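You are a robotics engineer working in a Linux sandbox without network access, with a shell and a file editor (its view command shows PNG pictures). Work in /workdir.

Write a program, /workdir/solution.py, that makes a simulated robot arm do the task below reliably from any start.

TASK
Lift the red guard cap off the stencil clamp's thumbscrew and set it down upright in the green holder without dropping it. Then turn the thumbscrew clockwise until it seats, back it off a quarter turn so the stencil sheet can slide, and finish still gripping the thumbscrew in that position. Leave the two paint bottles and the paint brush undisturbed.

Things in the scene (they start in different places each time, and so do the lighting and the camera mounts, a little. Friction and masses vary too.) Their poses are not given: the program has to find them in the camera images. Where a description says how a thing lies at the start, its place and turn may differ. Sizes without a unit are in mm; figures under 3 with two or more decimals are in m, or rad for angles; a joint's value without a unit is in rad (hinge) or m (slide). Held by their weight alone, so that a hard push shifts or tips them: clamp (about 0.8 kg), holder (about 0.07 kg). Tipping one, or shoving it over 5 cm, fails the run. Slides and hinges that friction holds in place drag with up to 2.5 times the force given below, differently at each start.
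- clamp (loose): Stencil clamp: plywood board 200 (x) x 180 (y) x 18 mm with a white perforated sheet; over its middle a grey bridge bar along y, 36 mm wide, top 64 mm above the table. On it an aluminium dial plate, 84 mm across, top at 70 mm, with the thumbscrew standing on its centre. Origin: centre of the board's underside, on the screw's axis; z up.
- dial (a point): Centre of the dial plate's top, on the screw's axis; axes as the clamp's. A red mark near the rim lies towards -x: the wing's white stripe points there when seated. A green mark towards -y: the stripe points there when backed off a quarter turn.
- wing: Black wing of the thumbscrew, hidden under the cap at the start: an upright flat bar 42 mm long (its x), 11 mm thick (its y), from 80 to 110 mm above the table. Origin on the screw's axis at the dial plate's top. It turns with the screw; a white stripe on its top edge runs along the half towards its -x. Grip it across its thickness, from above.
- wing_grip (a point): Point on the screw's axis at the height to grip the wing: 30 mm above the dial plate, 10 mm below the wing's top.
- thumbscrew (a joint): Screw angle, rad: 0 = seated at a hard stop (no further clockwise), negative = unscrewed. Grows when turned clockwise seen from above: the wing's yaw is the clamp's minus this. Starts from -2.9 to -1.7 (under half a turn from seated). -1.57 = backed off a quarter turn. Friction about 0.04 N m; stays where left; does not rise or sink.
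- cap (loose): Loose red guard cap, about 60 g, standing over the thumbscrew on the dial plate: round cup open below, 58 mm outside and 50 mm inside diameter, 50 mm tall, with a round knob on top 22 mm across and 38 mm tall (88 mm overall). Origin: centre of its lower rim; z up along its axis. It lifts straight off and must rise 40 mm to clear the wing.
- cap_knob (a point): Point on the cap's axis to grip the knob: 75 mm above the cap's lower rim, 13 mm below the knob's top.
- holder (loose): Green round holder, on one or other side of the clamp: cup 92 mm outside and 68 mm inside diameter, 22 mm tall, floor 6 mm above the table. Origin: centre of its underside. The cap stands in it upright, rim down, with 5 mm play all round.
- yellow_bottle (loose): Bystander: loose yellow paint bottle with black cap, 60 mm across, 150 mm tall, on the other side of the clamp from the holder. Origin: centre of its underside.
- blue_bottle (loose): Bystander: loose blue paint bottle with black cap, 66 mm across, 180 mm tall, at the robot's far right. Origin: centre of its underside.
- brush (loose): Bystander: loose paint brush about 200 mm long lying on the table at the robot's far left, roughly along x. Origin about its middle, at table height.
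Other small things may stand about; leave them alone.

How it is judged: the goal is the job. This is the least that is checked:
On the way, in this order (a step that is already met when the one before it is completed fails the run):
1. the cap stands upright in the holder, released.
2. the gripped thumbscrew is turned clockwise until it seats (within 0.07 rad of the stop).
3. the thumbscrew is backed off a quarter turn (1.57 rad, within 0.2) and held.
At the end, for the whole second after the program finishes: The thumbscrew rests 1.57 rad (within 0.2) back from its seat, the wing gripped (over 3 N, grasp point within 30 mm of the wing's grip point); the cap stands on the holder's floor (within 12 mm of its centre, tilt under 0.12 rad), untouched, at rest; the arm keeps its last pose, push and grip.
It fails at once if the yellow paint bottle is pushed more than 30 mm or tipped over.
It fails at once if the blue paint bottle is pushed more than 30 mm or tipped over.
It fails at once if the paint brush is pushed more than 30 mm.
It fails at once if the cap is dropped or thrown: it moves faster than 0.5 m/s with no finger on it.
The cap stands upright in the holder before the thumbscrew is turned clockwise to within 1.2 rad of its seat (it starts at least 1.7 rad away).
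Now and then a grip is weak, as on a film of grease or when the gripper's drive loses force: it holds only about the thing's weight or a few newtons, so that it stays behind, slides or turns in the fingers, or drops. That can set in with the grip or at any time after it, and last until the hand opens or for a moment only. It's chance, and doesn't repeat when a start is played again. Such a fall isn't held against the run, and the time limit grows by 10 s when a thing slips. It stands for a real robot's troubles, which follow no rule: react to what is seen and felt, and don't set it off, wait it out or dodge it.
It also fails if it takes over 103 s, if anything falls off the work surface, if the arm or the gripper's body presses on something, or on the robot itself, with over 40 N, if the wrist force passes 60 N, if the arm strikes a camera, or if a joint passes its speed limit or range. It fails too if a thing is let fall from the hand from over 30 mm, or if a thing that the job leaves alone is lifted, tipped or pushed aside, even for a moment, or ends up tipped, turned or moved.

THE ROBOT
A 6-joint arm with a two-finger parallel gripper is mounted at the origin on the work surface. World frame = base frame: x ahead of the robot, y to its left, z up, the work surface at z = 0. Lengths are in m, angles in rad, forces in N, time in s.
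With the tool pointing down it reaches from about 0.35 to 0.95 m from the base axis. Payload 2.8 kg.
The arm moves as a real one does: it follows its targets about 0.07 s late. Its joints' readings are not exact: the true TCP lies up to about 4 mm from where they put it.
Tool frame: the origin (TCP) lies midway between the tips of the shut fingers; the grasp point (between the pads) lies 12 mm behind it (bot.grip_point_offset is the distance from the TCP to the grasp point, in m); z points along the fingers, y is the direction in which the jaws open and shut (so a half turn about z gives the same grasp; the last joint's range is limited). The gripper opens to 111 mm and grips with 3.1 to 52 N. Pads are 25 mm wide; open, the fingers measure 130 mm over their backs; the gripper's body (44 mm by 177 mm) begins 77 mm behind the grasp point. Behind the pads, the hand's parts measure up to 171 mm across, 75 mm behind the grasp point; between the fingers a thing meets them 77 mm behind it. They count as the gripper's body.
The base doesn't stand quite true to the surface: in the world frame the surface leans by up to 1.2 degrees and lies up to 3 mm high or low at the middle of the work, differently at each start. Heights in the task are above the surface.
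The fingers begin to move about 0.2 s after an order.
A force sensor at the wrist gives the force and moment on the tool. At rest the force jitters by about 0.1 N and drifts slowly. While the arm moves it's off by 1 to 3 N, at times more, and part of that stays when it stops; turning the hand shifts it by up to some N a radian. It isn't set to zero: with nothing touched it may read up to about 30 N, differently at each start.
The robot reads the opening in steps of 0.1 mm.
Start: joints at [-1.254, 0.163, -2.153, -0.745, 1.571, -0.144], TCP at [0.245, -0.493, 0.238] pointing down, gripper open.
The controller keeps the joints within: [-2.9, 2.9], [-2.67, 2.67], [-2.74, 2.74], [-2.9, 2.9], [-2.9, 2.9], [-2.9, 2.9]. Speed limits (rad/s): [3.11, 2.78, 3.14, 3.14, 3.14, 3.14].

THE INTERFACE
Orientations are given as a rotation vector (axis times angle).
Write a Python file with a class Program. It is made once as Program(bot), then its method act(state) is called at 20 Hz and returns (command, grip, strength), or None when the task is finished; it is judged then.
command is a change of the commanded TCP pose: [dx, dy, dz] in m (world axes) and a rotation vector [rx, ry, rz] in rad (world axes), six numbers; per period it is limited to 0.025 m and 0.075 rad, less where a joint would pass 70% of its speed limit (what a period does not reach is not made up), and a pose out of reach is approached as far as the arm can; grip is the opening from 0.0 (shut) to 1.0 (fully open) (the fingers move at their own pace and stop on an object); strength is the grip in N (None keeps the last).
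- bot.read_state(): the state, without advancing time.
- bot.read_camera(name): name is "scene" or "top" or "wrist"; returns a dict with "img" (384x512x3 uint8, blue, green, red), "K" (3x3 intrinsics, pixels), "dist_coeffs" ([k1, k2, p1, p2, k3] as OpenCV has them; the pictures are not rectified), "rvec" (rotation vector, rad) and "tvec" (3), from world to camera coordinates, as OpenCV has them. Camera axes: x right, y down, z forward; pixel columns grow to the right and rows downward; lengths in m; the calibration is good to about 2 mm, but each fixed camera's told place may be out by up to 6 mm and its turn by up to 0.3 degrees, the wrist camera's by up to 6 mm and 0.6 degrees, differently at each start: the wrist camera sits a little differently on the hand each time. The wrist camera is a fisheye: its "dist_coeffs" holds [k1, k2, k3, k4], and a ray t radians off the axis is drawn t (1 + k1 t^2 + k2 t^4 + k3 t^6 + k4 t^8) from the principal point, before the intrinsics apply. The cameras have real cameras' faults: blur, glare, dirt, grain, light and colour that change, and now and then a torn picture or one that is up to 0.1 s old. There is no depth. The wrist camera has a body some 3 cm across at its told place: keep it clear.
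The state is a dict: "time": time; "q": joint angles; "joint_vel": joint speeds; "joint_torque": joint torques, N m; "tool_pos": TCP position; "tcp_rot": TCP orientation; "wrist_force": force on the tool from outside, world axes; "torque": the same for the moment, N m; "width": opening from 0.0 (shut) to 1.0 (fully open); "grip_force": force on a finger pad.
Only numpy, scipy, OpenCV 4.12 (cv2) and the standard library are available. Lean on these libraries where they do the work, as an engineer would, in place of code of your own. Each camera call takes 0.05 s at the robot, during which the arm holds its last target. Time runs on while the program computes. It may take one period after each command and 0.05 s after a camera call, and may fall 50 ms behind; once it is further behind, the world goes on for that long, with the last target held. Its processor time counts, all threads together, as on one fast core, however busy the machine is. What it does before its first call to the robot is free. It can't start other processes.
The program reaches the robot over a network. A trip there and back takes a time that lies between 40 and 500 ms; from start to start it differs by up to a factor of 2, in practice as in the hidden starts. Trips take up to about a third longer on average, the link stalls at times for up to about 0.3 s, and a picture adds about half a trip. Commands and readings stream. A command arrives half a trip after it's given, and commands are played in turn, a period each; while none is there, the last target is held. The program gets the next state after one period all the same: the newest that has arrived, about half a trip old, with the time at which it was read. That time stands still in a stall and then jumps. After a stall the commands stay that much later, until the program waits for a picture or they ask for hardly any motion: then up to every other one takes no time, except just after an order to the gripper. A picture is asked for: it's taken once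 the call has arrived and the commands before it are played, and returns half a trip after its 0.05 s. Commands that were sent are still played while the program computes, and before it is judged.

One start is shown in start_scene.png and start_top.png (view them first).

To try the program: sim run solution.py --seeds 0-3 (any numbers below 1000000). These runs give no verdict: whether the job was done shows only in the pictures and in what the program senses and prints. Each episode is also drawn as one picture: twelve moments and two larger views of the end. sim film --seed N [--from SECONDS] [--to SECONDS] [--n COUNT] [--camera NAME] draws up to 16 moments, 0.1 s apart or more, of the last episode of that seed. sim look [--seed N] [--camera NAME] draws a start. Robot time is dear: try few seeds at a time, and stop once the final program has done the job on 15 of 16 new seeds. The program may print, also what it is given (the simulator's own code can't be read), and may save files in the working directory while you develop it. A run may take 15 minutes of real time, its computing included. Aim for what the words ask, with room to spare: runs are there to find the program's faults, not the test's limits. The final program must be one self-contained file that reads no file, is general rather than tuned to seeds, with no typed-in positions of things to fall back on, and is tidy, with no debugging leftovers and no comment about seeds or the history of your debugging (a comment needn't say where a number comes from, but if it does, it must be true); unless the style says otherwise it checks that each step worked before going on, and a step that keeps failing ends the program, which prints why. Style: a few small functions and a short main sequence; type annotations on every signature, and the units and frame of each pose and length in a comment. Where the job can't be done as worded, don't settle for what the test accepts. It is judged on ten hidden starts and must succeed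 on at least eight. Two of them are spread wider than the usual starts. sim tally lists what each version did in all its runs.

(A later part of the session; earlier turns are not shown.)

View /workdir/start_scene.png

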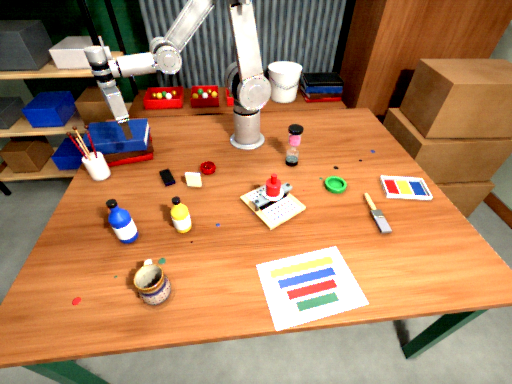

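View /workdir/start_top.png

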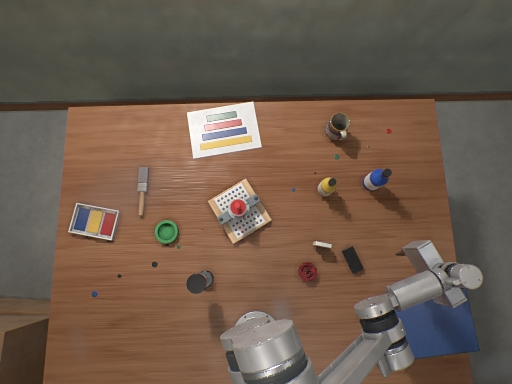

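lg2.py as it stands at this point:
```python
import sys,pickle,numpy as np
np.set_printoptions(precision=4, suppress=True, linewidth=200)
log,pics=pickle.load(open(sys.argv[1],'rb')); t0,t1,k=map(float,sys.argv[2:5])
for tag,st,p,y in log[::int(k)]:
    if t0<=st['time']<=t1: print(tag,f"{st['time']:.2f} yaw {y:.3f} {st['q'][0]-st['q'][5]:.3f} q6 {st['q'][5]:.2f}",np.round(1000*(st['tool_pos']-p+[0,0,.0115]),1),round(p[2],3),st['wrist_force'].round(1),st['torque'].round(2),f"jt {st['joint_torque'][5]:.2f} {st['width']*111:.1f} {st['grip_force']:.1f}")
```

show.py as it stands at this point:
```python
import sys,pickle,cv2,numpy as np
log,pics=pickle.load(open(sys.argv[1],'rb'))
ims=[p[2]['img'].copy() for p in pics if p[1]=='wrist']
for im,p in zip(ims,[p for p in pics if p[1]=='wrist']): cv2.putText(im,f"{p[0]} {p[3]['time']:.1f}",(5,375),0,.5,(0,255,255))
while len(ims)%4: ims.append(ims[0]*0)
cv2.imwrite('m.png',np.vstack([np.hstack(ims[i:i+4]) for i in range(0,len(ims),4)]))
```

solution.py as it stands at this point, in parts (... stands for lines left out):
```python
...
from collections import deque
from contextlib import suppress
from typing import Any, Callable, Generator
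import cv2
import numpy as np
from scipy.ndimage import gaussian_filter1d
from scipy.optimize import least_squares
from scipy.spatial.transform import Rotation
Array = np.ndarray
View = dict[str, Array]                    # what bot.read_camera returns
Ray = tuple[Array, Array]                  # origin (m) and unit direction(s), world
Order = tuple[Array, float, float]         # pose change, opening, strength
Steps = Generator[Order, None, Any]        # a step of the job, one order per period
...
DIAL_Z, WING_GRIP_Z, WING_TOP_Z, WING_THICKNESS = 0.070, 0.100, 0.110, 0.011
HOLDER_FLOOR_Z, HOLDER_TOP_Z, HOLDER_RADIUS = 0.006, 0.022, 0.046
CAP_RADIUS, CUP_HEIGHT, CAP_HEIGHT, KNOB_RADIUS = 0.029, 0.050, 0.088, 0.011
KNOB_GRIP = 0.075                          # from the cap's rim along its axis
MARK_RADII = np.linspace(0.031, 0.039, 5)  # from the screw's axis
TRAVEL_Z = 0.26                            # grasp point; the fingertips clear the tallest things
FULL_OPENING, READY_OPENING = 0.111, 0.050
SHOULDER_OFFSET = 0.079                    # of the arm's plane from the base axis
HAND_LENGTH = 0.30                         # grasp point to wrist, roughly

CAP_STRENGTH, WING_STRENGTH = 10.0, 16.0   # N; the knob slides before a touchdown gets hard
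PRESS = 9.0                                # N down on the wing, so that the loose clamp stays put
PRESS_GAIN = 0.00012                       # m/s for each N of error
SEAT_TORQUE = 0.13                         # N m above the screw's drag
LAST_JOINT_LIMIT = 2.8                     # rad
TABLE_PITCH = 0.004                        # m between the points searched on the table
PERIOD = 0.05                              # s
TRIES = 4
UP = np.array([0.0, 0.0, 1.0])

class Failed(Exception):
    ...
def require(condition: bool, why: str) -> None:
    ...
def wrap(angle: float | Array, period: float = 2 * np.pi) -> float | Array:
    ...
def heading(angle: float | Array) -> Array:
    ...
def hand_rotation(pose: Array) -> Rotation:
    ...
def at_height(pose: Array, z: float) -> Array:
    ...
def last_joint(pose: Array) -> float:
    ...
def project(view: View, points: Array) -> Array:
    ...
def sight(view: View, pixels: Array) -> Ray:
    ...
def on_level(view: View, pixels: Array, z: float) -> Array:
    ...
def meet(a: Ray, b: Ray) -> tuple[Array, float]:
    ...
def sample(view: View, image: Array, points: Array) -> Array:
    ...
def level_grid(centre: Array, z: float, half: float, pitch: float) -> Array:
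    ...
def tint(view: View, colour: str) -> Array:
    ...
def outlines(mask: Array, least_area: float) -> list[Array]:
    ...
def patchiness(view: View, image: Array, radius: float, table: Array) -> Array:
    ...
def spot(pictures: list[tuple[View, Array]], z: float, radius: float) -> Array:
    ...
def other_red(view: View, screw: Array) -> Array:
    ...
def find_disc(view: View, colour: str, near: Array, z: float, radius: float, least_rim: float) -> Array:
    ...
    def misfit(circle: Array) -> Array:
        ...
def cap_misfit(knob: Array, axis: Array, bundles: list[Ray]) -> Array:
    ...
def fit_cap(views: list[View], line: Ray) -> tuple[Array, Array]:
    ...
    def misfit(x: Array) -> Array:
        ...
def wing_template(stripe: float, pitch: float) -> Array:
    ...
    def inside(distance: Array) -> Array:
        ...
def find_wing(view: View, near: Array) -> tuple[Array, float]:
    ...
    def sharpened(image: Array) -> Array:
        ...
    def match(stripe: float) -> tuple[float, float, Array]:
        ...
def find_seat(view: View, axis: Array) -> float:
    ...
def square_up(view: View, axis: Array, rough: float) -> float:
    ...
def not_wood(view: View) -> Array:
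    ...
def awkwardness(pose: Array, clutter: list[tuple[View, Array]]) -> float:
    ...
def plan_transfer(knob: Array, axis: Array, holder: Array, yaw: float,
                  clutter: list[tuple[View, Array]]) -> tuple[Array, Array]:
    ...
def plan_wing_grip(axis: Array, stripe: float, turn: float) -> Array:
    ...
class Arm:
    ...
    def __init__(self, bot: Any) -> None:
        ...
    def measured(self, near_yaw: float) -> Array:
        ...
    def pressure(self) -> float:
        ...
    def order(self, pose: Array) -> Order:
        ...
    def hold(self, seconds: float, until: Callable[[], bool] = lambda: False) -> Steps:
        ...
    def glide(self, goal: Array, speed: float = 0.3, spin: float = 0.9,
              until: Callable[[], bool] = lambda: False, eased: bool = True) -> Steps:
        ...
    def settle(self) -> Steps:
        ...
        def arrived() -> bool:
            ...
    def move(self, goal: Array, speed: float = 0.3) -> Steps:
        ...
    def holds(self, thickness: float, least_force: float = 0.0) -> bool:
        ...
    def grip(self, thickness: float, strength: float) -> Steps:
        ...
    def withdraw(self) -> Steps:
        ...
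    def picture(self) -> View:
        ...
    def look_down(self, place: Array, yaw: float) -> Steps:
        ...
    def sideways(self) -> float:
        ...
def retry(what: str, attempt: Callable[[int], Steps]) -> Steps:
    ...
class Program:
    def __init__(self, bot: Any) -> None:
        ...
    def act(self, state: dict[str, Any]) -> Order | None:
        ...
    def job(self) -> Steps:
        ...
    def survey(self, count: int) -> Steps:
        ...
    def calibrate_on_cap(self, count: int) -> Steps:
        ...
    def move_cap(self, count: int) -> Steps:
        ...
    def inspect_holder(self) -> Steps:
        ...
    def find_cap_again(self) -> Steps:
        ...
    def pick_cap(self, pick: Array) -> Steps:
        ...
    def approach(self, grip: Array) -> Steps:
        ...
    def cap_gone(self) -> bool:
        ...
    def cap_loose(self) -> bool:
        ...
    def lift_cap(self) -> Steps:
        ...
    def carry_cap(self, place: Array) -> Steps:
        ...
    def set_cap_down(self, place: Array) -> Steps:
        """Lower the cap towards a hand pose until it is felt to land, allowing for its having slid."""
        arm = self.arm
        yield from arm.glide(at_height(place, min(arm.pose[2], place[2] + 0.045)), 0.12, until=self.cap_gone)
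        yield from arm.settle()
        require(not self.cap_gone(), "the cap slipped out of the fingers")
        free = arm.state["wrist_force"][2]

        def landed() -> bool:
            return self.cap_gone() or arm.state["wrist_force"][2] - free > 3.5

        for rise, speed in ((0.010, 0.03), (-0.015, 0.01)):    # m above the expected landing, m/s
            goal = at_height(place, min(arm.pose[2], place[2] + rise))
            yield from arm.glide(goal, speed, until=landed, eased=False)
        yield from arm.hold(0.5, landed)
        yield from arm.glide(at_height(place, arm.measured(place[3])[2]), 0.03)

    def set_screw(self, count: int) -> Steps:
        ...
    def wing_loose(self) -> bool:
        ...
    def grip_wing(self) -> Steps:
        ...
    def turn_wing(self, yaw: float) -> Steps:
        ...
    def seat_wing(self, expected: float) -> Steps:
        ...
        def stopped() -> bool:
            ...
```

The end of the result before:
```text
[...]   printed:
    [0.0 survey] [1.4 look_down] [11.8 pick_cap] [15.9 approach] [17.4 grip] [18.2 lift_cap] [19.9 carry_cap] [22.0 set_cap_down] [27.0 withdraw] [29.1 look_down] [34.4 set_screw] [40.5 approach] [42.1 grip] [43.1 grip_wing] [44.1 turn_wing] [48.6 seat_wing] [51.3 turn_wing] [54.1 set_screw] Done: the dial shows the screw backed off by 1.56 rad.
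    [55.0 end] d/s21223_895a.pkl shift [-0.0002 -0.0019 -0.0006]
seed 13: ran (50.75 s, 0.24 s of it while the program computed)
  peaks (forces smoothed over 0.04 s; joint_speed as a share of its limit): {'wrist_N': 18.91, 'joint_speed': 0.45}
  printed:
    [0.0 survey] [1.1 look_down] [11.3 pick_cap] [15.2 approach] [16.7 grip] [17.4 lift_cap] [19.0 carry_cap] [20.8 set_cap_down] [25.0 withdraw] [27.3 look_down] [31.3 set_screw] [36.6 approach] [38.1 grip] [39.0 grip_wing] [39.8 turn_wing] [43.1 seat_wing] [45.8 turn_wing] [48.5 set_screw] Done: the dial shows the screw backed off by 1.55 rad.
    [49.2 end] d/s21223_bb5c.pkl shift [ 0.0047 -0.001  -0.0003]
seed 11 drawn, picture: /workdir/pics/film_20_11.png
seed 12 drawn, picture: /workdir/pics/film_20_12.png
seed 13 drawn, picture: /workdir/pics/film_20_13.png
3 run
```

```bash
cd /workdir; cat > pk.py <<'E'
import sys,pickle,numpy as np
for f in sys.argv[1:]:
    log,pics=pickle.load(open(f,'rb')); z0=np.median([st['wrist_force'][2] for t,st,p,y in log[:150]]); d={}
    for t,st,p,y in log: d.setdefault(t,[]).append(st['wrist_force'][2]-z0)
    print(f,{k:(round(float(min(v))),round(float(max(v)))) for k,v in d.items() if k in('lift_cap','set_cap_down','withdraw','grip_wing','turn_wing','seat_wing','set_screw')})
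E
python3 pk.py d/s21223*; python3 lg2.py d/s21223_895a.pkl 23.5 28 2; python3 lg2.py d/s21223_895a.pkl 42.5 48 4; python3 show.py d/s21223_895a.pkl
```

View /workdir/m.png

```text
d/s21223_895a.pkl {'lift_cap': (-1, 0), 'set_cap_down': (-2, 20), 'withdraw': (-1, 38), 'set_screw': (-2, 21), 'grip_wing': (-8, 3), 'turn_wing': (2, 19), 'seat_wing': (5, 8)}
d/s21223_a546.pkl {'lift_cap': (-1, 1), 'set_cap_down': (-1, 11), 'withdraw': (-2, 18), 'set_screw': (-1, 8), 'grip_wing': (-8, 6), 'turn_wing': (4, 15), 'seat_wing': (11, 16)}
d/s21223_bb5c.pkl {'lift_cap': (-2, 1), 'set_cap_down': (-2, 18), 'withdraw': (-1, 19), 'set_screw': (-2, 5), 'grip_wing': (-6, 6), 'turn_wing': (0, 14), 'seat_wing': (6, 9)}
set_cap_down 23.54 yaw -0.262 -0.262 q6 -0.47 [-0.1 -0.4  6. ] 0.119 [ 4.7 13.4 -4.1] [-0.69  0.27  0.14] jt -0.69 21.8 10.0
set_cap_down 23.60 yaw -0.262 -0.262 q6 -0.47 [-0.2 -0.3  8.8] 0.116 [ 4.6 13.2 -4.2] [-0.69  0.27  0.14] jt -0.72 21.8 10.0
set_cap_down 23.70 yaw -0.262 -0.262 q6 -0.47 [-0.3 -0.2 11.9] 0.113 [ 4.6 13.1 -4.2] [-0.69  0.28  0.14] jt -0.68 21.8 10.0
set_cap_down 23.82 yaw -0.262 -0.262 q6 -0.47 [ 0.4 -0.9 16. ] 0.11 [ 4.5 13.2 -4.2] [-0.71  0.27  0.14] jt -0.53 21.8 10.0
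set_cap_down 23.93 yaw -0.262 -0.262 q6 -0.47 [ 1.4 -1.5 19.4] 0.107 [ 4.9 13.9 -3.4] [-0.72  0.27  0.13] jt -0.65 21.8 10.0
set_cap_down 24.05 yaw -0.262 -0.262 q6 -0.47 [ 1.  -1.2 17.9] 0.104 [ 4.9 13.8 -4.2] [-0.7   0.27  0.14] jt -0.63 21.8 10.0
set_cap_down 24.16 yaw -0.262 -0.262 q6 -0.47 [ 0.4 -0.7 15.6] 0.101 [ 3.9 13.6 -3.9] [-0.7   0.27  0.16] jt -0.57 21.8 10.0
set_cap_down 24.26 yaw -0.262 -0.262 q6 -0.47 [ 0.2 -0.4 14.4] 0.098 [ 4.4 13.  -4.1] [-0.7   0.26  0.15] jt -0.46 21.8 10.0
set_cap_down 24.38 yaw -0.262 -0.262 q6 -0.47 [ 0.2 -0.4 13.7] 0.095 [ 4.5 13.  -4. ] [-0.7   0.28  0.14] jt -0.51 21.8 10.0
set_cap_down 24.45 yaw -0.262 -0.262 q6 -0.47 [ 0.2 -0.5 14.5] 0.092 [ 4.7 13.4 -4. ] [-0.68  0.28  0.14] jt -0.54 21.8 10.0
set_cap_down 24.57 yaw -0.262 -0.262 q6 -0.47 [ 0.2 -0.5 13.1] 0.09 [ 4.5 13.4 -3.8] [-0.7   0.26  0.14] jt -0.42 21.8 10.0
set_cap_down 24.67 yaw -0.262 -0.262 q6 -0.47 [ 0.2 -0.4 11.1] 0.09 [ 4.8 13.4 -3.7] [-0.69  0.28  0.14] jt -0.53 21.8 10.0
set_cap_down 24.72 yaw -0.262 -0.262 q6 -0.47 [ 0.2 -0.4 10.6] 0.088 [ 4.5 13.  -3.3] [-0.69  0.28  0.14] jt -0.56 21.8 10.0
set_cap_down 24.87 yaw -0.262 -0.262 q6 -0.47 [ 0.1 -0.4  7.4] 0.088 [ 4.  13.9 -4. ] [-0.68  0.28  0.15] jt -0.48 21.8 10.0
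set_cap_down 24.97 yaw -0.262 -0.262 q6 -0.47 [ 0.2 -0.5  5.9] 0.086 [ 4.8 13.9 -4.9] [-0.72  0.28  0.14] jt -0.46 21.8 10.0
set_cap_down 25.07 yaw -0.262 -0.262 q6 -0.47 [-0.1 -0.2  5. ] 0.085 [ 4.2 13.1 -4.7] [-0.69  0.29  0.13] jt -0.42 21.8 10.0
set_cap_down 25.10 yaw -0.262 -0.262 q6 -0.47 [-0.  -0.2  5.8] 0.084 [ 4.1 13.3 -4.2] [-0.7   0.27  0.14] jt -0.48 21.8 10.0
set_cap_down 25.20 yaw -0.262 -0.262 q6 -0.47 [ 0.2 -0.5  6.6] 0.084 [ 4.6 13.5 -4.4] [-0.71  0.27  0.16] jt -0.44 21.8 10.0
set_cap_down 25.34 yaw -0.262 -0.262 q6 -0.47 [ 0.3 -0.6  6.4] 0.082 [ 4.6 13.  -4.5] [-0.7   0.26  0.15] jt -0.46 21.8 10.0
set_cap_down 25.42 yaw -0.262 -0.262 q6 -0.47 [ 0.3 -0.5  6.5] 0.082 [ 4.5 13.2 -4.6] [-0.7   0.28  0.14] jt -0.45 21.8 10.0
set_cap_down 25.57 yaw -0.262 -0.262 q6 -0.47 [ 0.3 -0.6  5.9] 0.08 [ 4.7 13.9 -2.1] [-0.61  0.28  0.16] jt -0.38 21.8 10.0
set_cap_down 25.68 yaw -0.262 -0.262 q6 -0.47 [ 0.4 -0.6  6. ] 0.08 [ 4.3 14.4 -1.8] [-0.61  0.24  0.15] jt -0.39 21.8 10.0
set_cap_down 25.77 yaw -0.262 -0.262 q6 -0.47 [ 0.4 -0.6  6. ] 0.078 [ 4.3 14.  -2.3] [-0.61  0.23  0.16] jt -0.47 21.8 10.0
set_cap_down 25.88 yaw -0.262 -0.262 q6 -0.47 [ 0.4 -0.6  6. ] 0.078 [ 4.4 14.  -2.3] [-0.62  0.25  0.15] jt -0.40 21.8 10.0
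set_cap_down 25.95 yaw -0.262 -0.262 q6 -0.47 [ 0.3 -0.5  6. ] 0.076 [ 4.6 14.1 -2.4] [-0.69  0.22  0.17] jt -0.39 21.8 10.0
set_cap_down 26.06 yaw -0.262 -0.262 q6 -0.47 [-0.1 -0.2  5.6] 0.076 [ 4.5 13.9 -2.4] [-0.7   0.25  0.14] jt -0.35 21.8 10.0
set_cap_down 26.16 yaw -0.262 -0.262 q6 -0.47 [-0.2 -0.3  5.6] 0.074 [ 5.3 13.5 -1.9] [-0.65  0.28  0.13] jt -0.40 21.8 10.0
set_cap_down 26.23 yaw -0.262 -0.262 q6 -0.47 [-0.2 -0.3  5.9] 0.074 [ 4.7 13.5 -2.1] [-0.65  0.27  0.13] jt -0.29 21.8 10.0
set_cap_down 26.34 yaw -0.262 -0.262 q6 -0.47 [-0.2 -0.3  5.8] 0.073 [ 4.1 13.6 -2.3] [-0.66  0.26  0.14] jt -0.25 21.8 10.0
set_cap_down 26.44 yaw -0.262 -0.262 q6 -0.47 [-0.2 -0.3  5.8] 0.072 [ 4.8 13.6 -2.5] [-0.67  0.27  0.13] jt -0.24 21.8 10.0
set_cap_down 26.53 yaw -0.262 -0.262 q6 -0.47 [-0.2 -0.3  5.9] 0.07 [ 4.9 13.5 -2. ] [-0.66  0.26  0.14] jt -0.32 21.8 10.0
set_cap_down 26.63 yaw -0.262 -0.262 q6 -0.47 [-0.2 -0.3  5.9] 0.07 [ 4.8 13.7 -1.7] [-0.67  0.25  0.14] jt -0.26 21.8 10.0
set_cap_down 26.73 yaw -0.262 -0.262 q6 -0.47 [-0.2 -0.3  6. ] 0.068 [ 4.7 13.9 -2. ] [-0.69  0.27  0.15] jt -0.25 21.8 10.0
set_cap_down 26.82 yaw -0.262 -0.262 q6 -0.47 [ 0.3 -0.6  2.8] 0.071 [ 3.8 16.7  7.3] [-0.13  0.28  0.16] jt -0.27 21.8 12.1
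set_cap_down 26.98 yaw -0.262 -0.262 q6 -0.47 [ 1.  -1.2 -0.1] 0.074 [ 4.9 19.9 16.2] [0.52 0.07 0.16] jt -0.23 22.0 12.9
withdraw 27.03 yaw -0.262 -0.262 q6 -0.47 [ 1.3 -1.5 -0.2] 0.074 [ 4.8 18.6 19.2] [0.11 0.17 0.14] jt -0.26 22.8 13.3
withdraw 27.15 yaw -0.262 -0.262 q6 -0.47 [ 1.8 -2.1 -0.2] 0.074 [ 3.7 16.4 26.8] [-0.31  0.41  0.15] jt -0.24 23.8 15.9
withdraw 27.25 yaw -0.262 -0.262 q6 -0.47 [ 2.3 -2.5 -0.3] 0.074 [ 3.3 16.5 33.7] [-0.19  0.47  0.13] jt -0.23 24.4 19.5
withdraw 27.32 yaw -0.262 -0.262 q6 -0.47 [ 2.4 -2.5 -0.3] 0.074 [ 3.5 16.3 34.3] [-0.21  0.45  0.14] jt -0.23 24.4 19.7
withdraw 27.48 yaw -0.262 -0.262 q6 -0.47 [ 1.6 -1.9 -0.2] 0.074 [ 4.9 13.9 12.8] [-0.82  0.15  0.13] jt -0.24 23.8 8.5
withdraw 27.55 yaw -0.262 -0.262 q6 -0.47 [ 1.4 -1.7 -0.2] 0.074 [ 4.9 14.5 12.9] [-0.68  0.15  0.15] jt -0.30 23.3 8.9
withdraw 27.65 yaw -0.262 -0.262 q6 -0.47 [ 1.4 -1.6 -0.2] 0.074 [ 5.  19.6 15.3] [0.39 0.03 0.15] jt -0.26 24.5 9.5
withdraw 27.77 yaw -0.262 -0.262 q6 -0.47 [ 1.4 -1.6 -1. ] 0.075 [ 5.5 19.2 15.5] [0.2  0.02 0.15] jt -0.19 36.4 9.4
withdraw 27.85 yaw -0.262 -0.262 q6 -0.47 [ 1.5 -1.6 -7. ] 0.081 [ 5.9 21.4 22.8] [0.19 0.09 0.14] jt -0.20 46.1 13.0
withdraw 27.95 yaw -0.262 -0.262 q6 -0.47 [  1.5  -1.6 -17.2] 0.091 [ 6.  21.5 22.9] [0.19 0.08 0.15] jt -0.25 49.4 13.0
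grip 42.61 yaw 2.430 2.430 q6 -2.66 [-0.  -0.3  0.1] 0.1 [ 5.5 15.1 -3.1] [-0.61  0.13 -0.4 ] jt -0.68 50.0 0.0
grip 42.81 yaw 2.430 2.430 q6 -2.66 [-0.  -0.3  0.1] 0.1 [ 5.3 15.2 -3.2] [-0.61  0.14 -0.39] jt -0.68 44.2 0.0
grip 42.93 yaw 2.430 2.430 q6 -2.66 [-0.  -0.3  0.1] 0.1 [ 5.3 15.  -3.3] [-0.61  0.13 -0.4 ] jt -0.64 29.6 0.0
grip_wing 43.20 yaw 2.430 2.430 q6 -2.66 [-0.  -0.3  1.2] 0.099 [ 4.9 14.7 -1.8] [-0.74  0.31 -0.32] jt -0.64 11.0 16.0
grip_wing 43.40 yaw 2.430 2.430 q6 -2.66 [-0.  -0.3  1.3] 0.099 [ 4.8 14.6 -1.8] [-0.75  0.31 -0.31] jt -0.53 11.0 16.0
grip_wing 43.58 yaw 2.430 2.430 q6 -2.66 [-0.  -0.3  1.6] 0.099 [ 4.1 14.5 -4.9] [-0.69  0.53 -0.32] jt -0.58 10.9 16.0
grip_wing 43.81 yaw 2.430 2.430 q6 -2.66 [ 0.5 -0.4  2.5] 0.098 [  6.2  14.5 -10.9] [-0.66  0.06 -0.38] jt -0.66 11.0 16.0
grip_wing 44.00 yaw 2.430 2.430 q6 -2.66 [ 0.2 -0.3  2.7] 0.098 [  6.1  14.9 -10.7] [-0.62  0.11 -0.38] jt -0.60 11.0 16.0
turn_wing 44.17 yaw 2.426 2.430 q6 -2.66 [ 0.6 -0.4  2.4] 0.098 [-0.4 16.6  7.6] [-0.27  1.67 -0.38] jt -0.57 10.9 16.0
turn_wing 44.40 yaw 2.391 2.430 q6 -2.66 [ 0.9 -0.5  2.3] 0.098 [-0.5 16.1 10.1] [-0.27  1.7  -0.38] jt -0.72 10.9 16.0
turn_wing 44.57 yaw 2.323 2.430 q6 -2.66 [ 1.1 -0.6  2. ] 0.098 [-4.2 16.9 15.1] [-0.19  2.37 -0.39] jt -0.40 10.9 16.0
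turn_wing 44.79 yaw 2.222 2.410 q6 -2.64 [ 1.1 -0.6  1.9] 0.098 [-1.5 16.1 12.2] [-0.33  1.81 -0.3 ] jt 0.92 10.9 16.0
turn_wing 45.01 yaw 2.092 2.348 q6 -2.58 [ 1.1 -0.6  1.7] 0.098 [-1.3 16.2 12. ] [-0.34  1.82 -0.32] jt 0.87 10.9 16.0
turn_wing 45.17 yaw 1.936 2.284 q6 -2.52 [ 1.1 -0.6  1.6] 0.098 [-2.2 15.5 12.3] [-0.34  1.83 -0.33] jt 1.24 10.9 16.0
turn_wing 45.39 yaw 1.758 2.168 q6 -2.40 [ 1.1 -0.6  1.4] 0.099 [-2.2 15.4 12.3] [-0.35  1.84 -0.39] jt 1.08 10.9 16.0
turn_wing 45.61 yaw 1.562 2.037 q6 -2.27 [ 1.1 -0.6  1.2] 0.099 [-2.6 15.2 11.7] [-0.4   1.8  -0.41] jt 1.14 10.9 16.0
turn_wing 45.79 yaw 1.353 1.888 q6 -2.12 [ 1.1 -0.6  1. ] 0.099 [-2.3 15.3 12.1] [-0.41  1.85 -0.45] jt 1.09 10.9 16.0
turn_wing 45.96 yaw 1.136 1.736 q6 -1.97 [ 1.1 -0.6  0.9] 0.099 [-3.4 14.  11.3] [-0.48  1.85 -0.49] jt 1.04 10.9 16.0
turn_wing 46.19 yaw 0.918 1.504 q6 -1.74 [ 1.1 -0.6  0.8] 0.099 [-0.6 13.5 10.5] [-0.55  1.43 -0.46] jt 1.11 10.9 16.0
turn_wing 46.33 yaw 0.703 1.364 q6 -1.60 [ 1.1 -0.6  0.6] 0.099 [-1.1 13.3 11.1] [-0.59  1.48 -0.47] jt 1.12 11.0 16.0
turn_wing 46.58 yaw 0.496 1.084 q6 -1.32 [ 1.1 -0.6  0.5] 0.1 [-2.6 14.5 10.4] [-0.61  1.38 -0.42] jt 1.08 11.0 16.0
turn_wing 46.75 yaw 0.304 0.902 q6 -1.13 [ 1.1 -0.6  0.4] 0.1 [-1.8 14.6  8.9] [-0.62  1.24 -0.34] jt 1.04 11.0 16.0
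turn_wing 47.01 yaw 0.131 0.626 q6 -0.86 [ 1.1 -0.6  0.3] 0.1 [-2.2 13.9  9.5] [-0.57  1.2  -0.23] jt 1.00 11.0 16.0
turn_wing 47.09 yaw -0.019 0.563 q6 -0.80 [ 1.1 -0.6  0.3] 0.1 [-0.7 14.1  7.3] [-0.61  1.06 -0.22] jt 0.14 11.0 16.0
turn_wing 47.40 yaw -0.142 0.314 q6 -0.55 [ 1.1 -0.5  0.2] 0.1 [-1.1 15.2  7.5] [-0.45  1.09 -0.07] jt 0.96 11.0 16.0
turn_wing 47.60 yaw -0.234 0.141 q6 -0.37 [ 1.1 -0.5  0.2] 0.1 [-0.9 15.5  6.5] [-0.43  1.    0.01] jt 0.94 11.0 16.0
turn_wing 47.74 yaw -0.294 0.031 q6 -0.26 [ 1.1 -0.5  0.2] 0.1 [ 0.  16.   5.2] [-0.38  0.97  0.07] jt 0.85 11.0 16.0
turn_wing 48.00 yaw -0.320 -0.134 q6 -0.10 [ 1.1 -0.5  0.2] 0.1 [-0.1 17.2  5.8] [-0.25  0.99  0.16] jt 0.90 11.0 16.0
```

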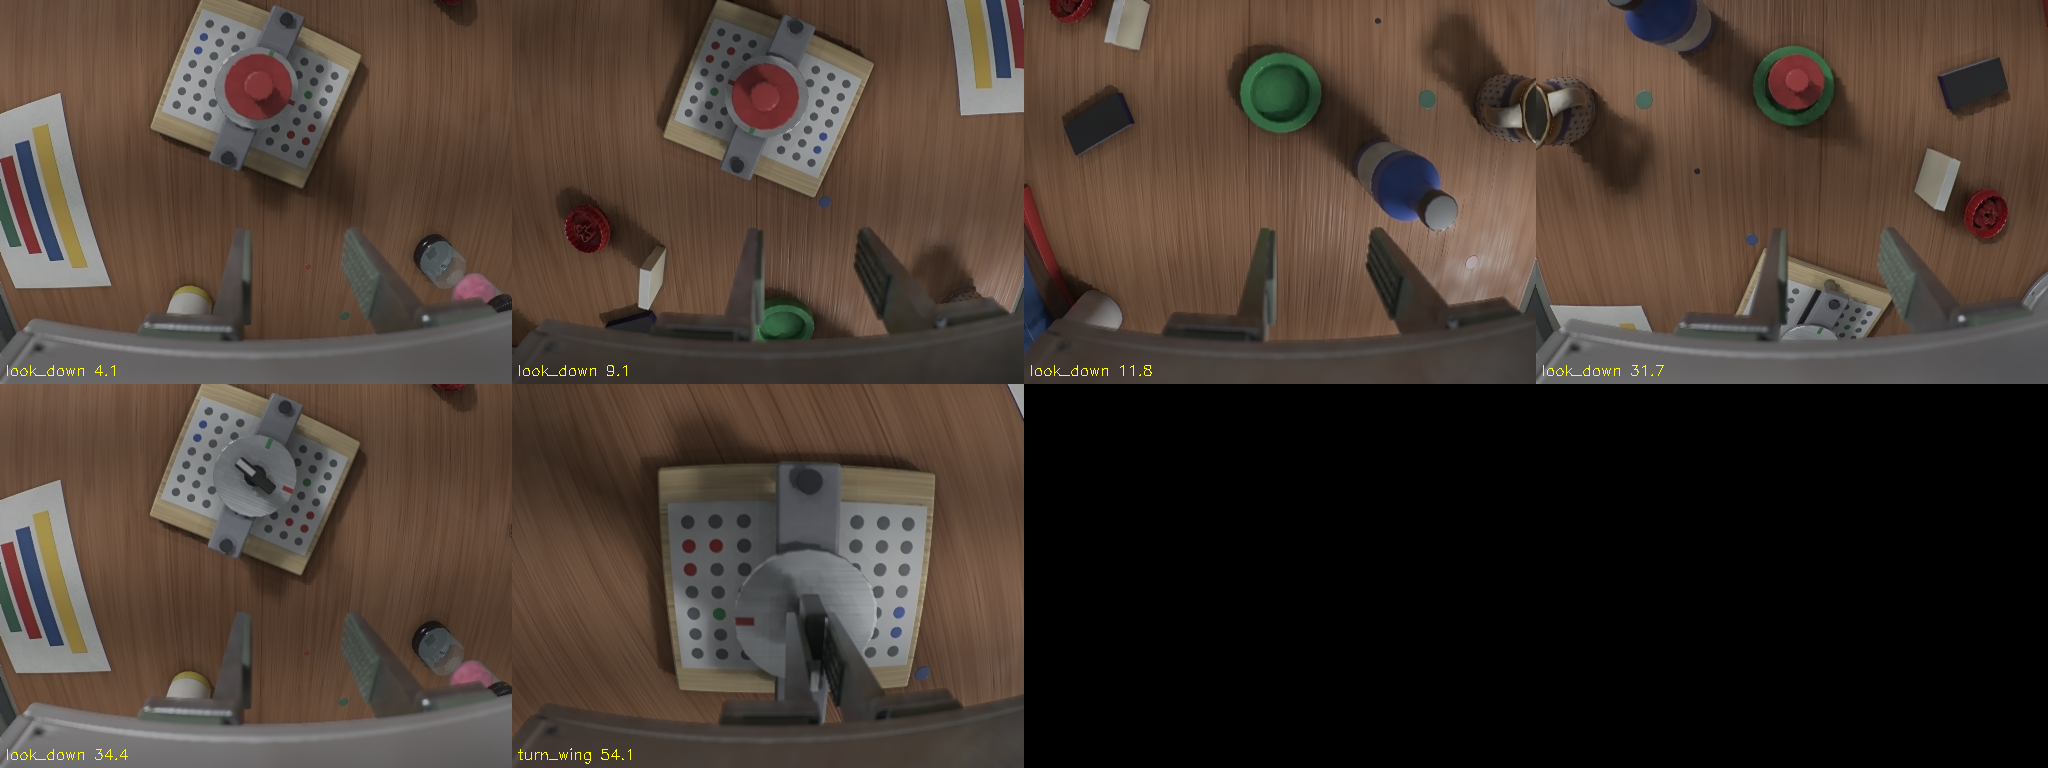

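```bash
cd /workdir; cat > td.py <<'E'
import sys,pickle,numpy as np
for f in sys.argv[1:]:
    log,pics=pickle.load(open(f,'rb'))
    L=[(st['tool_pos'][2]+.0115,st['wrist_force'][2]) for t,st,p,y in log if t in('set_cap_down','place_cap') and st['tool_pos'][2]<.115]
    if not L: continue
    f0=L[0][1]
    print(f[-9:],' '.join(f"{z*1000:.0f}:{F-f0:.1f}" for z,F in L[-45::2]))
E
python3 td.py d/s2*
```

```text
_53c2.pkl 118:0.7 113:0.9 110:0.5 108:0.3 105:0.3 102:-0.0 99:1.0 98:0.7 94:0.1 90:-0.2 89:0.5 89:0.7 89:0.6 88:0.6 86:2.4 85:2.5 84:2.4 84:2.2 83:2.6 81:2.1 80:2.3 79:13.1 79:17.4
_6e33.pkl 124:1.2 118:0.5 114:0.8 111:1.0 107:0.0 105:-0.0 104:0.6 99:0.3 96:1.0 93:0.5 91:0.5 90:0.5 89:0.7 89:0.5 87:0.4 86:0.6 85:0.9 85:0.6 84:0.8 82:0.8 81:0.5 81:13.2 81:18.7
_07ae.pkl 123:0.7 121:1.5 117:0.4 113:0.8 111:0.8 107:1.2 105:1.0 102:0.8 99:0.4 96:0.8 93:0.9 90:0.3 90:0.3 90:0.3 88:0.5 87:0.4 86:0.8 86:1.0 84:0.8 84:0.8 83:11.8 83:16.0 83:19.1
_6902.pkl 124:1.3 116:0.4 113:-0.1 110:0.7 107:1.3 104:1.4 102:0.6 101:1.0 96:0.8 93:-0.2 90:0.5 90:0.8 89:0.7 89:0.9 87:0.7 86:0.8 85:0.9 84:0.9 83:0.6 82:0.8 81:0.7 81:9.8 81:19.2
_80a0.pkl 126:0.9 126:0.8 126:0.8 126:1.4 121:1.2 117:0.6 114:0.7 111:1.2 108:1.2 105:1.3 102:1.4 99:1.1 96:1.6 93:1.5 91:0.8 90:0.8 90:0.8 89:0.8 88:0.6 87:0.9 85:0.8 85:13.1 85:19.9
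_b5b3.pkl 122:0.5 121:0.0 121:0.0 111:0.8 110:0.6 110:0.9 108:0.8 102:0.0 99:0.7 97:0.6 94:0.5 91:0.4 90:0.6 90:0.5 89:0.8 88:1.0 87:0.6 85:0.6 84:0.3 83:0.6 82:1.1 82:11.7 82:19.2
_2f76.pkl 125:0.2 125:0.4 126:0.6 124:0.3 120:1.0 115:0.3 111:0.8 108:0.9 106:0.7 102:0.3 99:0.6 96:0.6 93:0.9 91:0.6 90:-0.0 89:0.1 89:0.4 88:0.3 86:0.7 86:0.7 86:0.7 85:19.9 85:18.3
_def6.pkl 116:0.4 112:0.1 109:0.1 106:0.5 103:1.0 99:0.8 95:0.8 93:0.3 91:0.8 90:0.9 89:0.7 89:0.5 88:0.3 86:0.3 85:0.7 84:0.3 83:0.9 82:0.5 81:0.7 80:1.1 79:2.0 79:16.9 79:21.7
_82d3.pkl 109:0.0 106:0.4 104:0.3 102:0.2 97:0.4 95:-0.0 92:0.3 90:0.0 90:0.1 89:0.1 88:-0.3 87:-0.1 86:0.2 85:-0.5 84:-0.1 83:-0.2 82:0.4 81:-0.4 80:-0.1 79:0.1 78:0.0 77:8.1 77:13.6
_895a.pkl 99:0.8 95:0.1 92:-0.8 90:-0.6 90:-0.1 90:-0.3 89:-0.4 88:-0.5 86:2.0 85:2.3 85:1.8 83:1.8 83:1.7 81:1.7 80:2.2 79:2.0 78:1.8 77:1.6 76:2.1 75:2.3 74:2.1 74:11.3 74:20.3
_a546.pkl 125:0.9 126:0.9 126:1.6 123:1.2 117:1.3 113:0.2 111:0.6 107:0.7 104:1.2 101:1.0 99:1.1 96:1.1 93:1.2 91:-0.2 90:0.9 89:0.9 89:0.8 87:0.6 86:1.1 85:1.0 84:1.2 84:8.2 84:12.6
_bb5c.pkl 119:-0.3 116:0.2 113:-0.6 111:-1.0 111:-1.0 104:-0.6 102:-1.0 102:-0.2 101:0.2 98:-0.4 95:-0.5 95:-0.5 90:-0.4 89:-0.7 89:-0.5 88:-0.6 86:-0.2 85:-0.2 84:-0.4 83:-0.3 83:6.9 83:13.8 83:18.2
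75150.pkl 126:0.0 125:0.5 126:-0.1 124:1.3 120:0.3 118:0.7 113:0.9 110:0.5 108:0.3 105:0.3 102:-0.0 99:1.0 98:0.7 94:0.1 90:-0.2 89:0.5 89:0.7 89:0.5 88:0.6 86:0.6 85:9.7 85:19.7
```

```bash
cd /workdir; cat > t9.py <<'E'
import glob,pickle,numpy as np
for f in sorted(glob.glob('d/s2*')):
    log,pics=pickle.load(open(f,'rb')); F=np.array([st['wrist_force'][2] for t,st,p,y in log]); T=np.array([st['torque'][2] for t,st,p,y in log])
    rise=lambda X,i,n:np.median(X[i-n+1:i+1])-np.median(X[i-24:i-n+1])
    I=[i for i,(t,st,p,y) in enumerate(log) if t in('set_cap_down','place_cap') and st['tool_pos'][2]+.0115<.090]
    if not I: continue
    print(f[-9:],' '.join(f"{rise(F,i,5):.1f}" for i in I))
    I=[i for i,(t,st,p,y) in enumerate(log) if t=='seat_wing'][:62]
    print('      T',' '.join(f"{rise(T,i,3)*100:.0f}" for i in I))
E
python3 t9.py
```

```text
_53c2.pkl -0.4 -0.5 -0.4 -0.1 0.1 0.1 0.2 0.1 0.1 0.0 0.1 1.7 1.7 1.8 1.7 1.7 1.7 1.7 1.7 1.6 1.6 1.5 1.4 0.7 5.5 11.0
      T 1 1 0 1 -0 0 0 0 0 0 0 0 -0 -0 -0 -0 1 1 -0 -0 -0 -0 -0 0 1 1 -0 -0 1 1 1 1 1 1 0 1 0 0 1 3 5
_6e33.pkl -0.1 -0.1 -0.0 -0.0 -0.0 -0.0 -0.0 -0.0 -0.0 0.0 0.2 0.2 0.1 0.2 0.2 0.1 0.2 0.2 0.1 0.1 0.3 7.7 12.7
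      T 0 0 0 1 0 0 -0 0 -0 1 0 1 0 1 0 0 -1 -1 0 0 0 0 -1 -1 0 0 0 0 0 0 0 -1 -1 -0 -0 -0 0 1 1 1 1 1 -0 -0 1 5
_07ae.pkl -0.3 -0.5 -0.6 -0.5 -0.5 -0.5 -0.3 -0.3 -0.3 -0.2 0.1 0.2 0.4 0.4 0.4 0.3 0.3 0.3 0.2 11.1 12.7 15.3
      T 1 1 1 2 2 2 10 10 9 9 10 10 10 9 10 10 9 9 5 1 2 2 3 2 2 2 2 3 2 2 2 1 1 1 2 2 2 2 2 2 2 2 3 3 2 2 2 2 18 22 22 23 32 30 28 23 19 18 16 12 9 6
_6902.pkl -0.4 -0.3 -0.2 0.0 0.1 0.1 -0.0 0.0 -0.0 0.0 -0.0 -0.0 0.0 0.1 0.2 0.2 -0.1 0.1 -0.1 -0.1 0.0 0.2 8.7 9.1
      T -17 -17 -16 -16 -16 -10 -4 -2 -2 -1 -1 -1 -1 -1 -1 -1 0 -0 -0 -1 -1 -2 -2 -2 -1 -1 -1 -2 -2 -2 -2 -2 -2 -1 -1 -2 -2 -2 -1 -1 -1 -2 -2 -1 6 16 21 21 21 20 20 19 19 18 18
_80a0.pkl -0.3 -0.3 -0.3 -0.3 -0.3 -0.3 -0.3 -0.3 -0.3 -0.4 -0.3 -0.1 -0.1 7.0 12.2
      T -2 -1 -2 -1 -1 -1 -0 -1 -1 -7 -8 -8 -7 -7 -4 9 9 9 9 9 9 9 9 9 9 8 8 5 1 1 1 1 1 2 2 2 2 3 2 3 2 2 2 3 3 3 3 3 2 3 8 11 16 22 22 24 26 31 38 24 20 18
_b5b3.pkl -0.2 -0.1 -0.2 -0.2 -0.1 0.1 0.1 0.2 0.1 -0.0 -0.1 -0.1 -0.1 -0.1 -0.1 -0.1 -0.1 0.1 0.4 6.3 11.1
      T 0 1 1 1 -0 -0 -0 -0 -0 0 1 1 1 0 0 1 1 1 1 0 0 0 0 0 0 0 1 1 1 0 -1 -0 -1 -0 -0 -0 -0 0 0 -0 -0 0 0 0 0 0 0 -0 -0 4 10 15 18 21 25 21 27 28 33 35 35 -3
_2f76.pkl -0.1 -0.4 -0.6 -0.6 -0.6 -0.5 -0.5 -0.4 -0.3 -0.2 -0.2 0.2 0.3 0.3 0.3 0.3 17.0 17.9
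      T -4 -4 -4 -3 -2 -1 -1 -1 -1 -1 -1 -1 -1 -0 0 -0 -0 -1 -1 -1 -1 -1 -1 -0 -1 -2 -2 -1 -0 0 0 0 -1 -1 -1 -1 -0 -1 -0 6 12 18 21 27 34 35 40 42 42 42
_def6.pkl 0.0 0.2 0.1 0.1 0.1 -0.1 -0.1 -0.3 -0.3 -0.3 -0.3 -0.1 -0.1 -0.1 -0.1 -0.1 -0.1 0.2 0.2 0.2 0.2 0.3 0.4 0.5 1.4 7.4 16.2
      T -4 -3 -3 -2 -2 -2 -1 -1 -0 0 1 0 -0 -0 -1 -1 -2 -2 -1 -1 -1 -2 -2 -2 -1 -1 -0 -0 -1 -1 -1 -1 -0 -0 1 1 0 0 0 0 -0 -0 -0 -0 -0 1 1 1 1 -0 0 0 2 8 13 16 21 24 25 26 28 28
_82d3.pkl 0.0 0.1 0.2 0.1 0.0 0.0 0.0 0.0 0.0 -0.1 -0.1 -0.0 -0.1 -0.1 -0.2 -0.2 -0.3 -0.3 -0.3 -0.3 -0.3 -0.4 -0.4 -0.4 -0.2 -0.1 0.1 0.1 0.3 5.5 8.3
      T -4 -4 -4 -5 -4 -4 -3 -2 -1 -1 -1 -1 -2 -2 -1 -1 -1 -1 -1 -1 -1 -0 -0 0 1 1 1 1 0 0 0 0 0 -0 -1 -1 -1 -1 0 2 6 10 12 18 26 26 21 21 20 21 20 19
_895a.pkl -0.3 -0.3 -0.3 -0.4 -0.4 -0.4 0.1 2.1 2.1 2.1 2.0 1.9 1.9 1.9 1.9 1.9 1.7 1.8 1.7 1.3 0.7 0.6 0.4 0.1 0.1 0.1 0.0 0.3 0.3 0.3 0.3 0.6 5.5 9.6
      T 11 9 8 7 7 6 6 4 2 1 2 2 2 1 1 1 1 1 1 1 1 1 1 2 2 2 1 1 2 2 2 2 2 2 2 2 2 2 2 1 1 2 2 5 12 15 22 22 22 23 22 22 22 22
_a546.pkl -0.3 -0.3 -0.3 -0.1 -0.1 -0.1 -0.1 -0.1 -0.1 -0.1 -0.1 0.1 0.1 0.2 0.3 0.3 4.1 7.2
      T -3 -3 -2 -2 -1 -1 -1 -1 -1 -1 -0 -0 -0 -1 -1 -1 -0 -0 -0 1 1 0 -1 -0 -0 -0 -0 -0 -0 0 0 0 -0 -0 -0 0 0 0 -0 0 0 2 9 11 17 25 27 30 31 31 31 33 33
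_bb5c.pkl 0.0 0.0 0.0 0.0 0.0 -0.0 -0.0 -0.1 -0.0 -0.0 0.2 0.2 0.2 0.2 0.2 0.1 0.1 0.1 2.6 7.4 10.7 14.2
      T 1 1 1 1 1 1 0 1 0 0 0 0 -0 0 -0 0 -0 0 1 1 1 1 1 1 1 2 2 2 2 2 1 1 1 1 1 1 0 1 0 0 0 -0 0 3 10 15 16 16 19 15 18 15 18 18
75150.pkl -0.5 -0.5 -0.4 -0.1 0.1 0.1 0.2 0.1 0.1 0.0 0.0 0.0 0.0 9.1 15.0
      T 0 1 1 -0 -3 -3 -3 -3 -3 -3 1 1 1 1 1 1 0 0 1 1 1 1 0 0 1 1 1 1 0 1 1 1 0 0 -0 -0 -0 -0 -0 -0 -0 -0 -1 -1 -0 0 0 0 0 0 0 1 1 1 0 0 0 -0 -1 -1 -0 0
```

```bash
cd /workdir; python3 - <<'E'
s=open('solution.py').read()
a=s.index('        free = arm.state["wrist_force"][2]\n\n        def landed'); b=s.index('        yield from arm.glide(at_height(place, arm.measured')
s=s[:a]+'''        forces = [arm.state["wrist_force"][2]]

        def landed() -> bool:
            """A hard stop, or, near the end, the small steady push of a cap sliding up a weak grip."""
            forces.append(arm.state["wrist_force"][2])
            near = len(forces) > 20 and arm.measured(place[3])[2] < place[2] + 0.008
            sliding = near and np.median(forces[-5:]) - np.median(forces[-25:-5]) > 1.0
            return self.cap_gone() or forces[-1] - forces[0] > 4.0 or sliding

        for rise, speed in ((0.010, 0.03), (-0.015, 0.007)):    # m above the expected landing, m/s
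            goal = at_height(place, min(arm.pose[2], place[2] + rise))
            if (yield from arm.glide(goal, speed, until=landed, eased=False)):
                break
'''+s[b:]
s=s.replace("SEAT_TORQUE = 0.13","SEAT_TORQUE = 0.10").replace("PRESS = 9.0 ","PRESS = 10.0")
open('solution.py','w').write(s)
E
cat > fault.py <<'E'
exec(open('/workdir/dev.py').read())
Dev=Program
class Program(Dev):
    done=False
    def carry_cap(s,place):
        if not s.done:
            s.done=True; arm=s.arm; start=arm.pose.copy(); frac=FRAC
            def trip():
                if np.linalg.norm(arm.pose[:2]-start[:2])>frac*np.linalg.norm(place[:2]-start[:2]): arm.opening=0.03
                return s.cap_gone()
            yield from arm.glide(at_height(place, arm.pose[2]), 0.15, until=trip)
            yield from arm.hold(1,s.cap_gone)
            raise Failed('injected drop')
        yield from super().carry_cap(place)
    def find_cap_again(s):
        r=yield from super().find_cap_again(); print('CAP',r); return r
    def pick_cap(s,p):
        print('PICK',p); yield from super().pick_cap(p)
    def set_cap_down(s,p):
        print('PLACE',p); yield from super().set_cap_down(p)
FRAC=0.45
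E
sim run fault.py --seeds 3
```

```text
seed 3: ran (66.5 s, 0.77 s of it while the program computed)
  peaks (forces smoothed over 0.04 s; joint_speed as a share of its limit): {'wrist_N': 4.7, 'joint_speed': 0.45}
  printed:
    [0.0 survey] [1.1 look_down] PICK [ 0.5348 -0.0543  0.145   0.7854  0.    ]
    [10.6 pick_cap] [13.2 approach] [14.7 grip] [15.4 lift_cap] PLACE [ 0.5348 -0.0543  0.145   0.7854  0.    ]
    [16.1 set_cap_down] moving the cap, try 1: the grip on the cap went weak
    [19.3 withdraw] [21.2 look_down] CAP (array([ 0.5342, -0.0549,  0.145 ]), array([0., 0., 1.]))
    PICK [ 0.5342 -0.0549  0.145   0.7854  0.    ]
    [25.4 pick_cap] [27.6 approach] [29.0 grip] [29.8 lift_cap] [31.4 carry_cap] moving the cap, try 2: injected drop
    [32.7 withdraw] [34.0 look_down] CAP (array([ 0.5782, -0.3362,  0.0431]), array([-0.2673, -0.9626, -0.0447]))
    PICK [ 0.5782 -0.3362  0.0431  1.2999 -0.5   ]
    [43.5 pick_cap] [46.9 approach] [48.2 grip] moving the cap, try 3: the grip is empty, askew or weak
    [50.2 withdraw] [52.6 look_down] CAP (array([ 0.5792, -0.3353,  0.0431]), array([-0.26  , -0.965 , -0.0341]))
    PICK [ 0.5792 -0.3353  0.0431  1.3076 -0.5   ]
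    [61.4 pick_cap] [64.9 approach] moving the cap, try 4: the fingers hit something
    Stopped: moving the cap keeps failing
    [65.0 end] d/s21325_65eb.pkl shift [ 0.0002 -0.0001 -0.    ]
seed 3 drawn, picture: /workdir/pics/film_21_3.png
1 run
```

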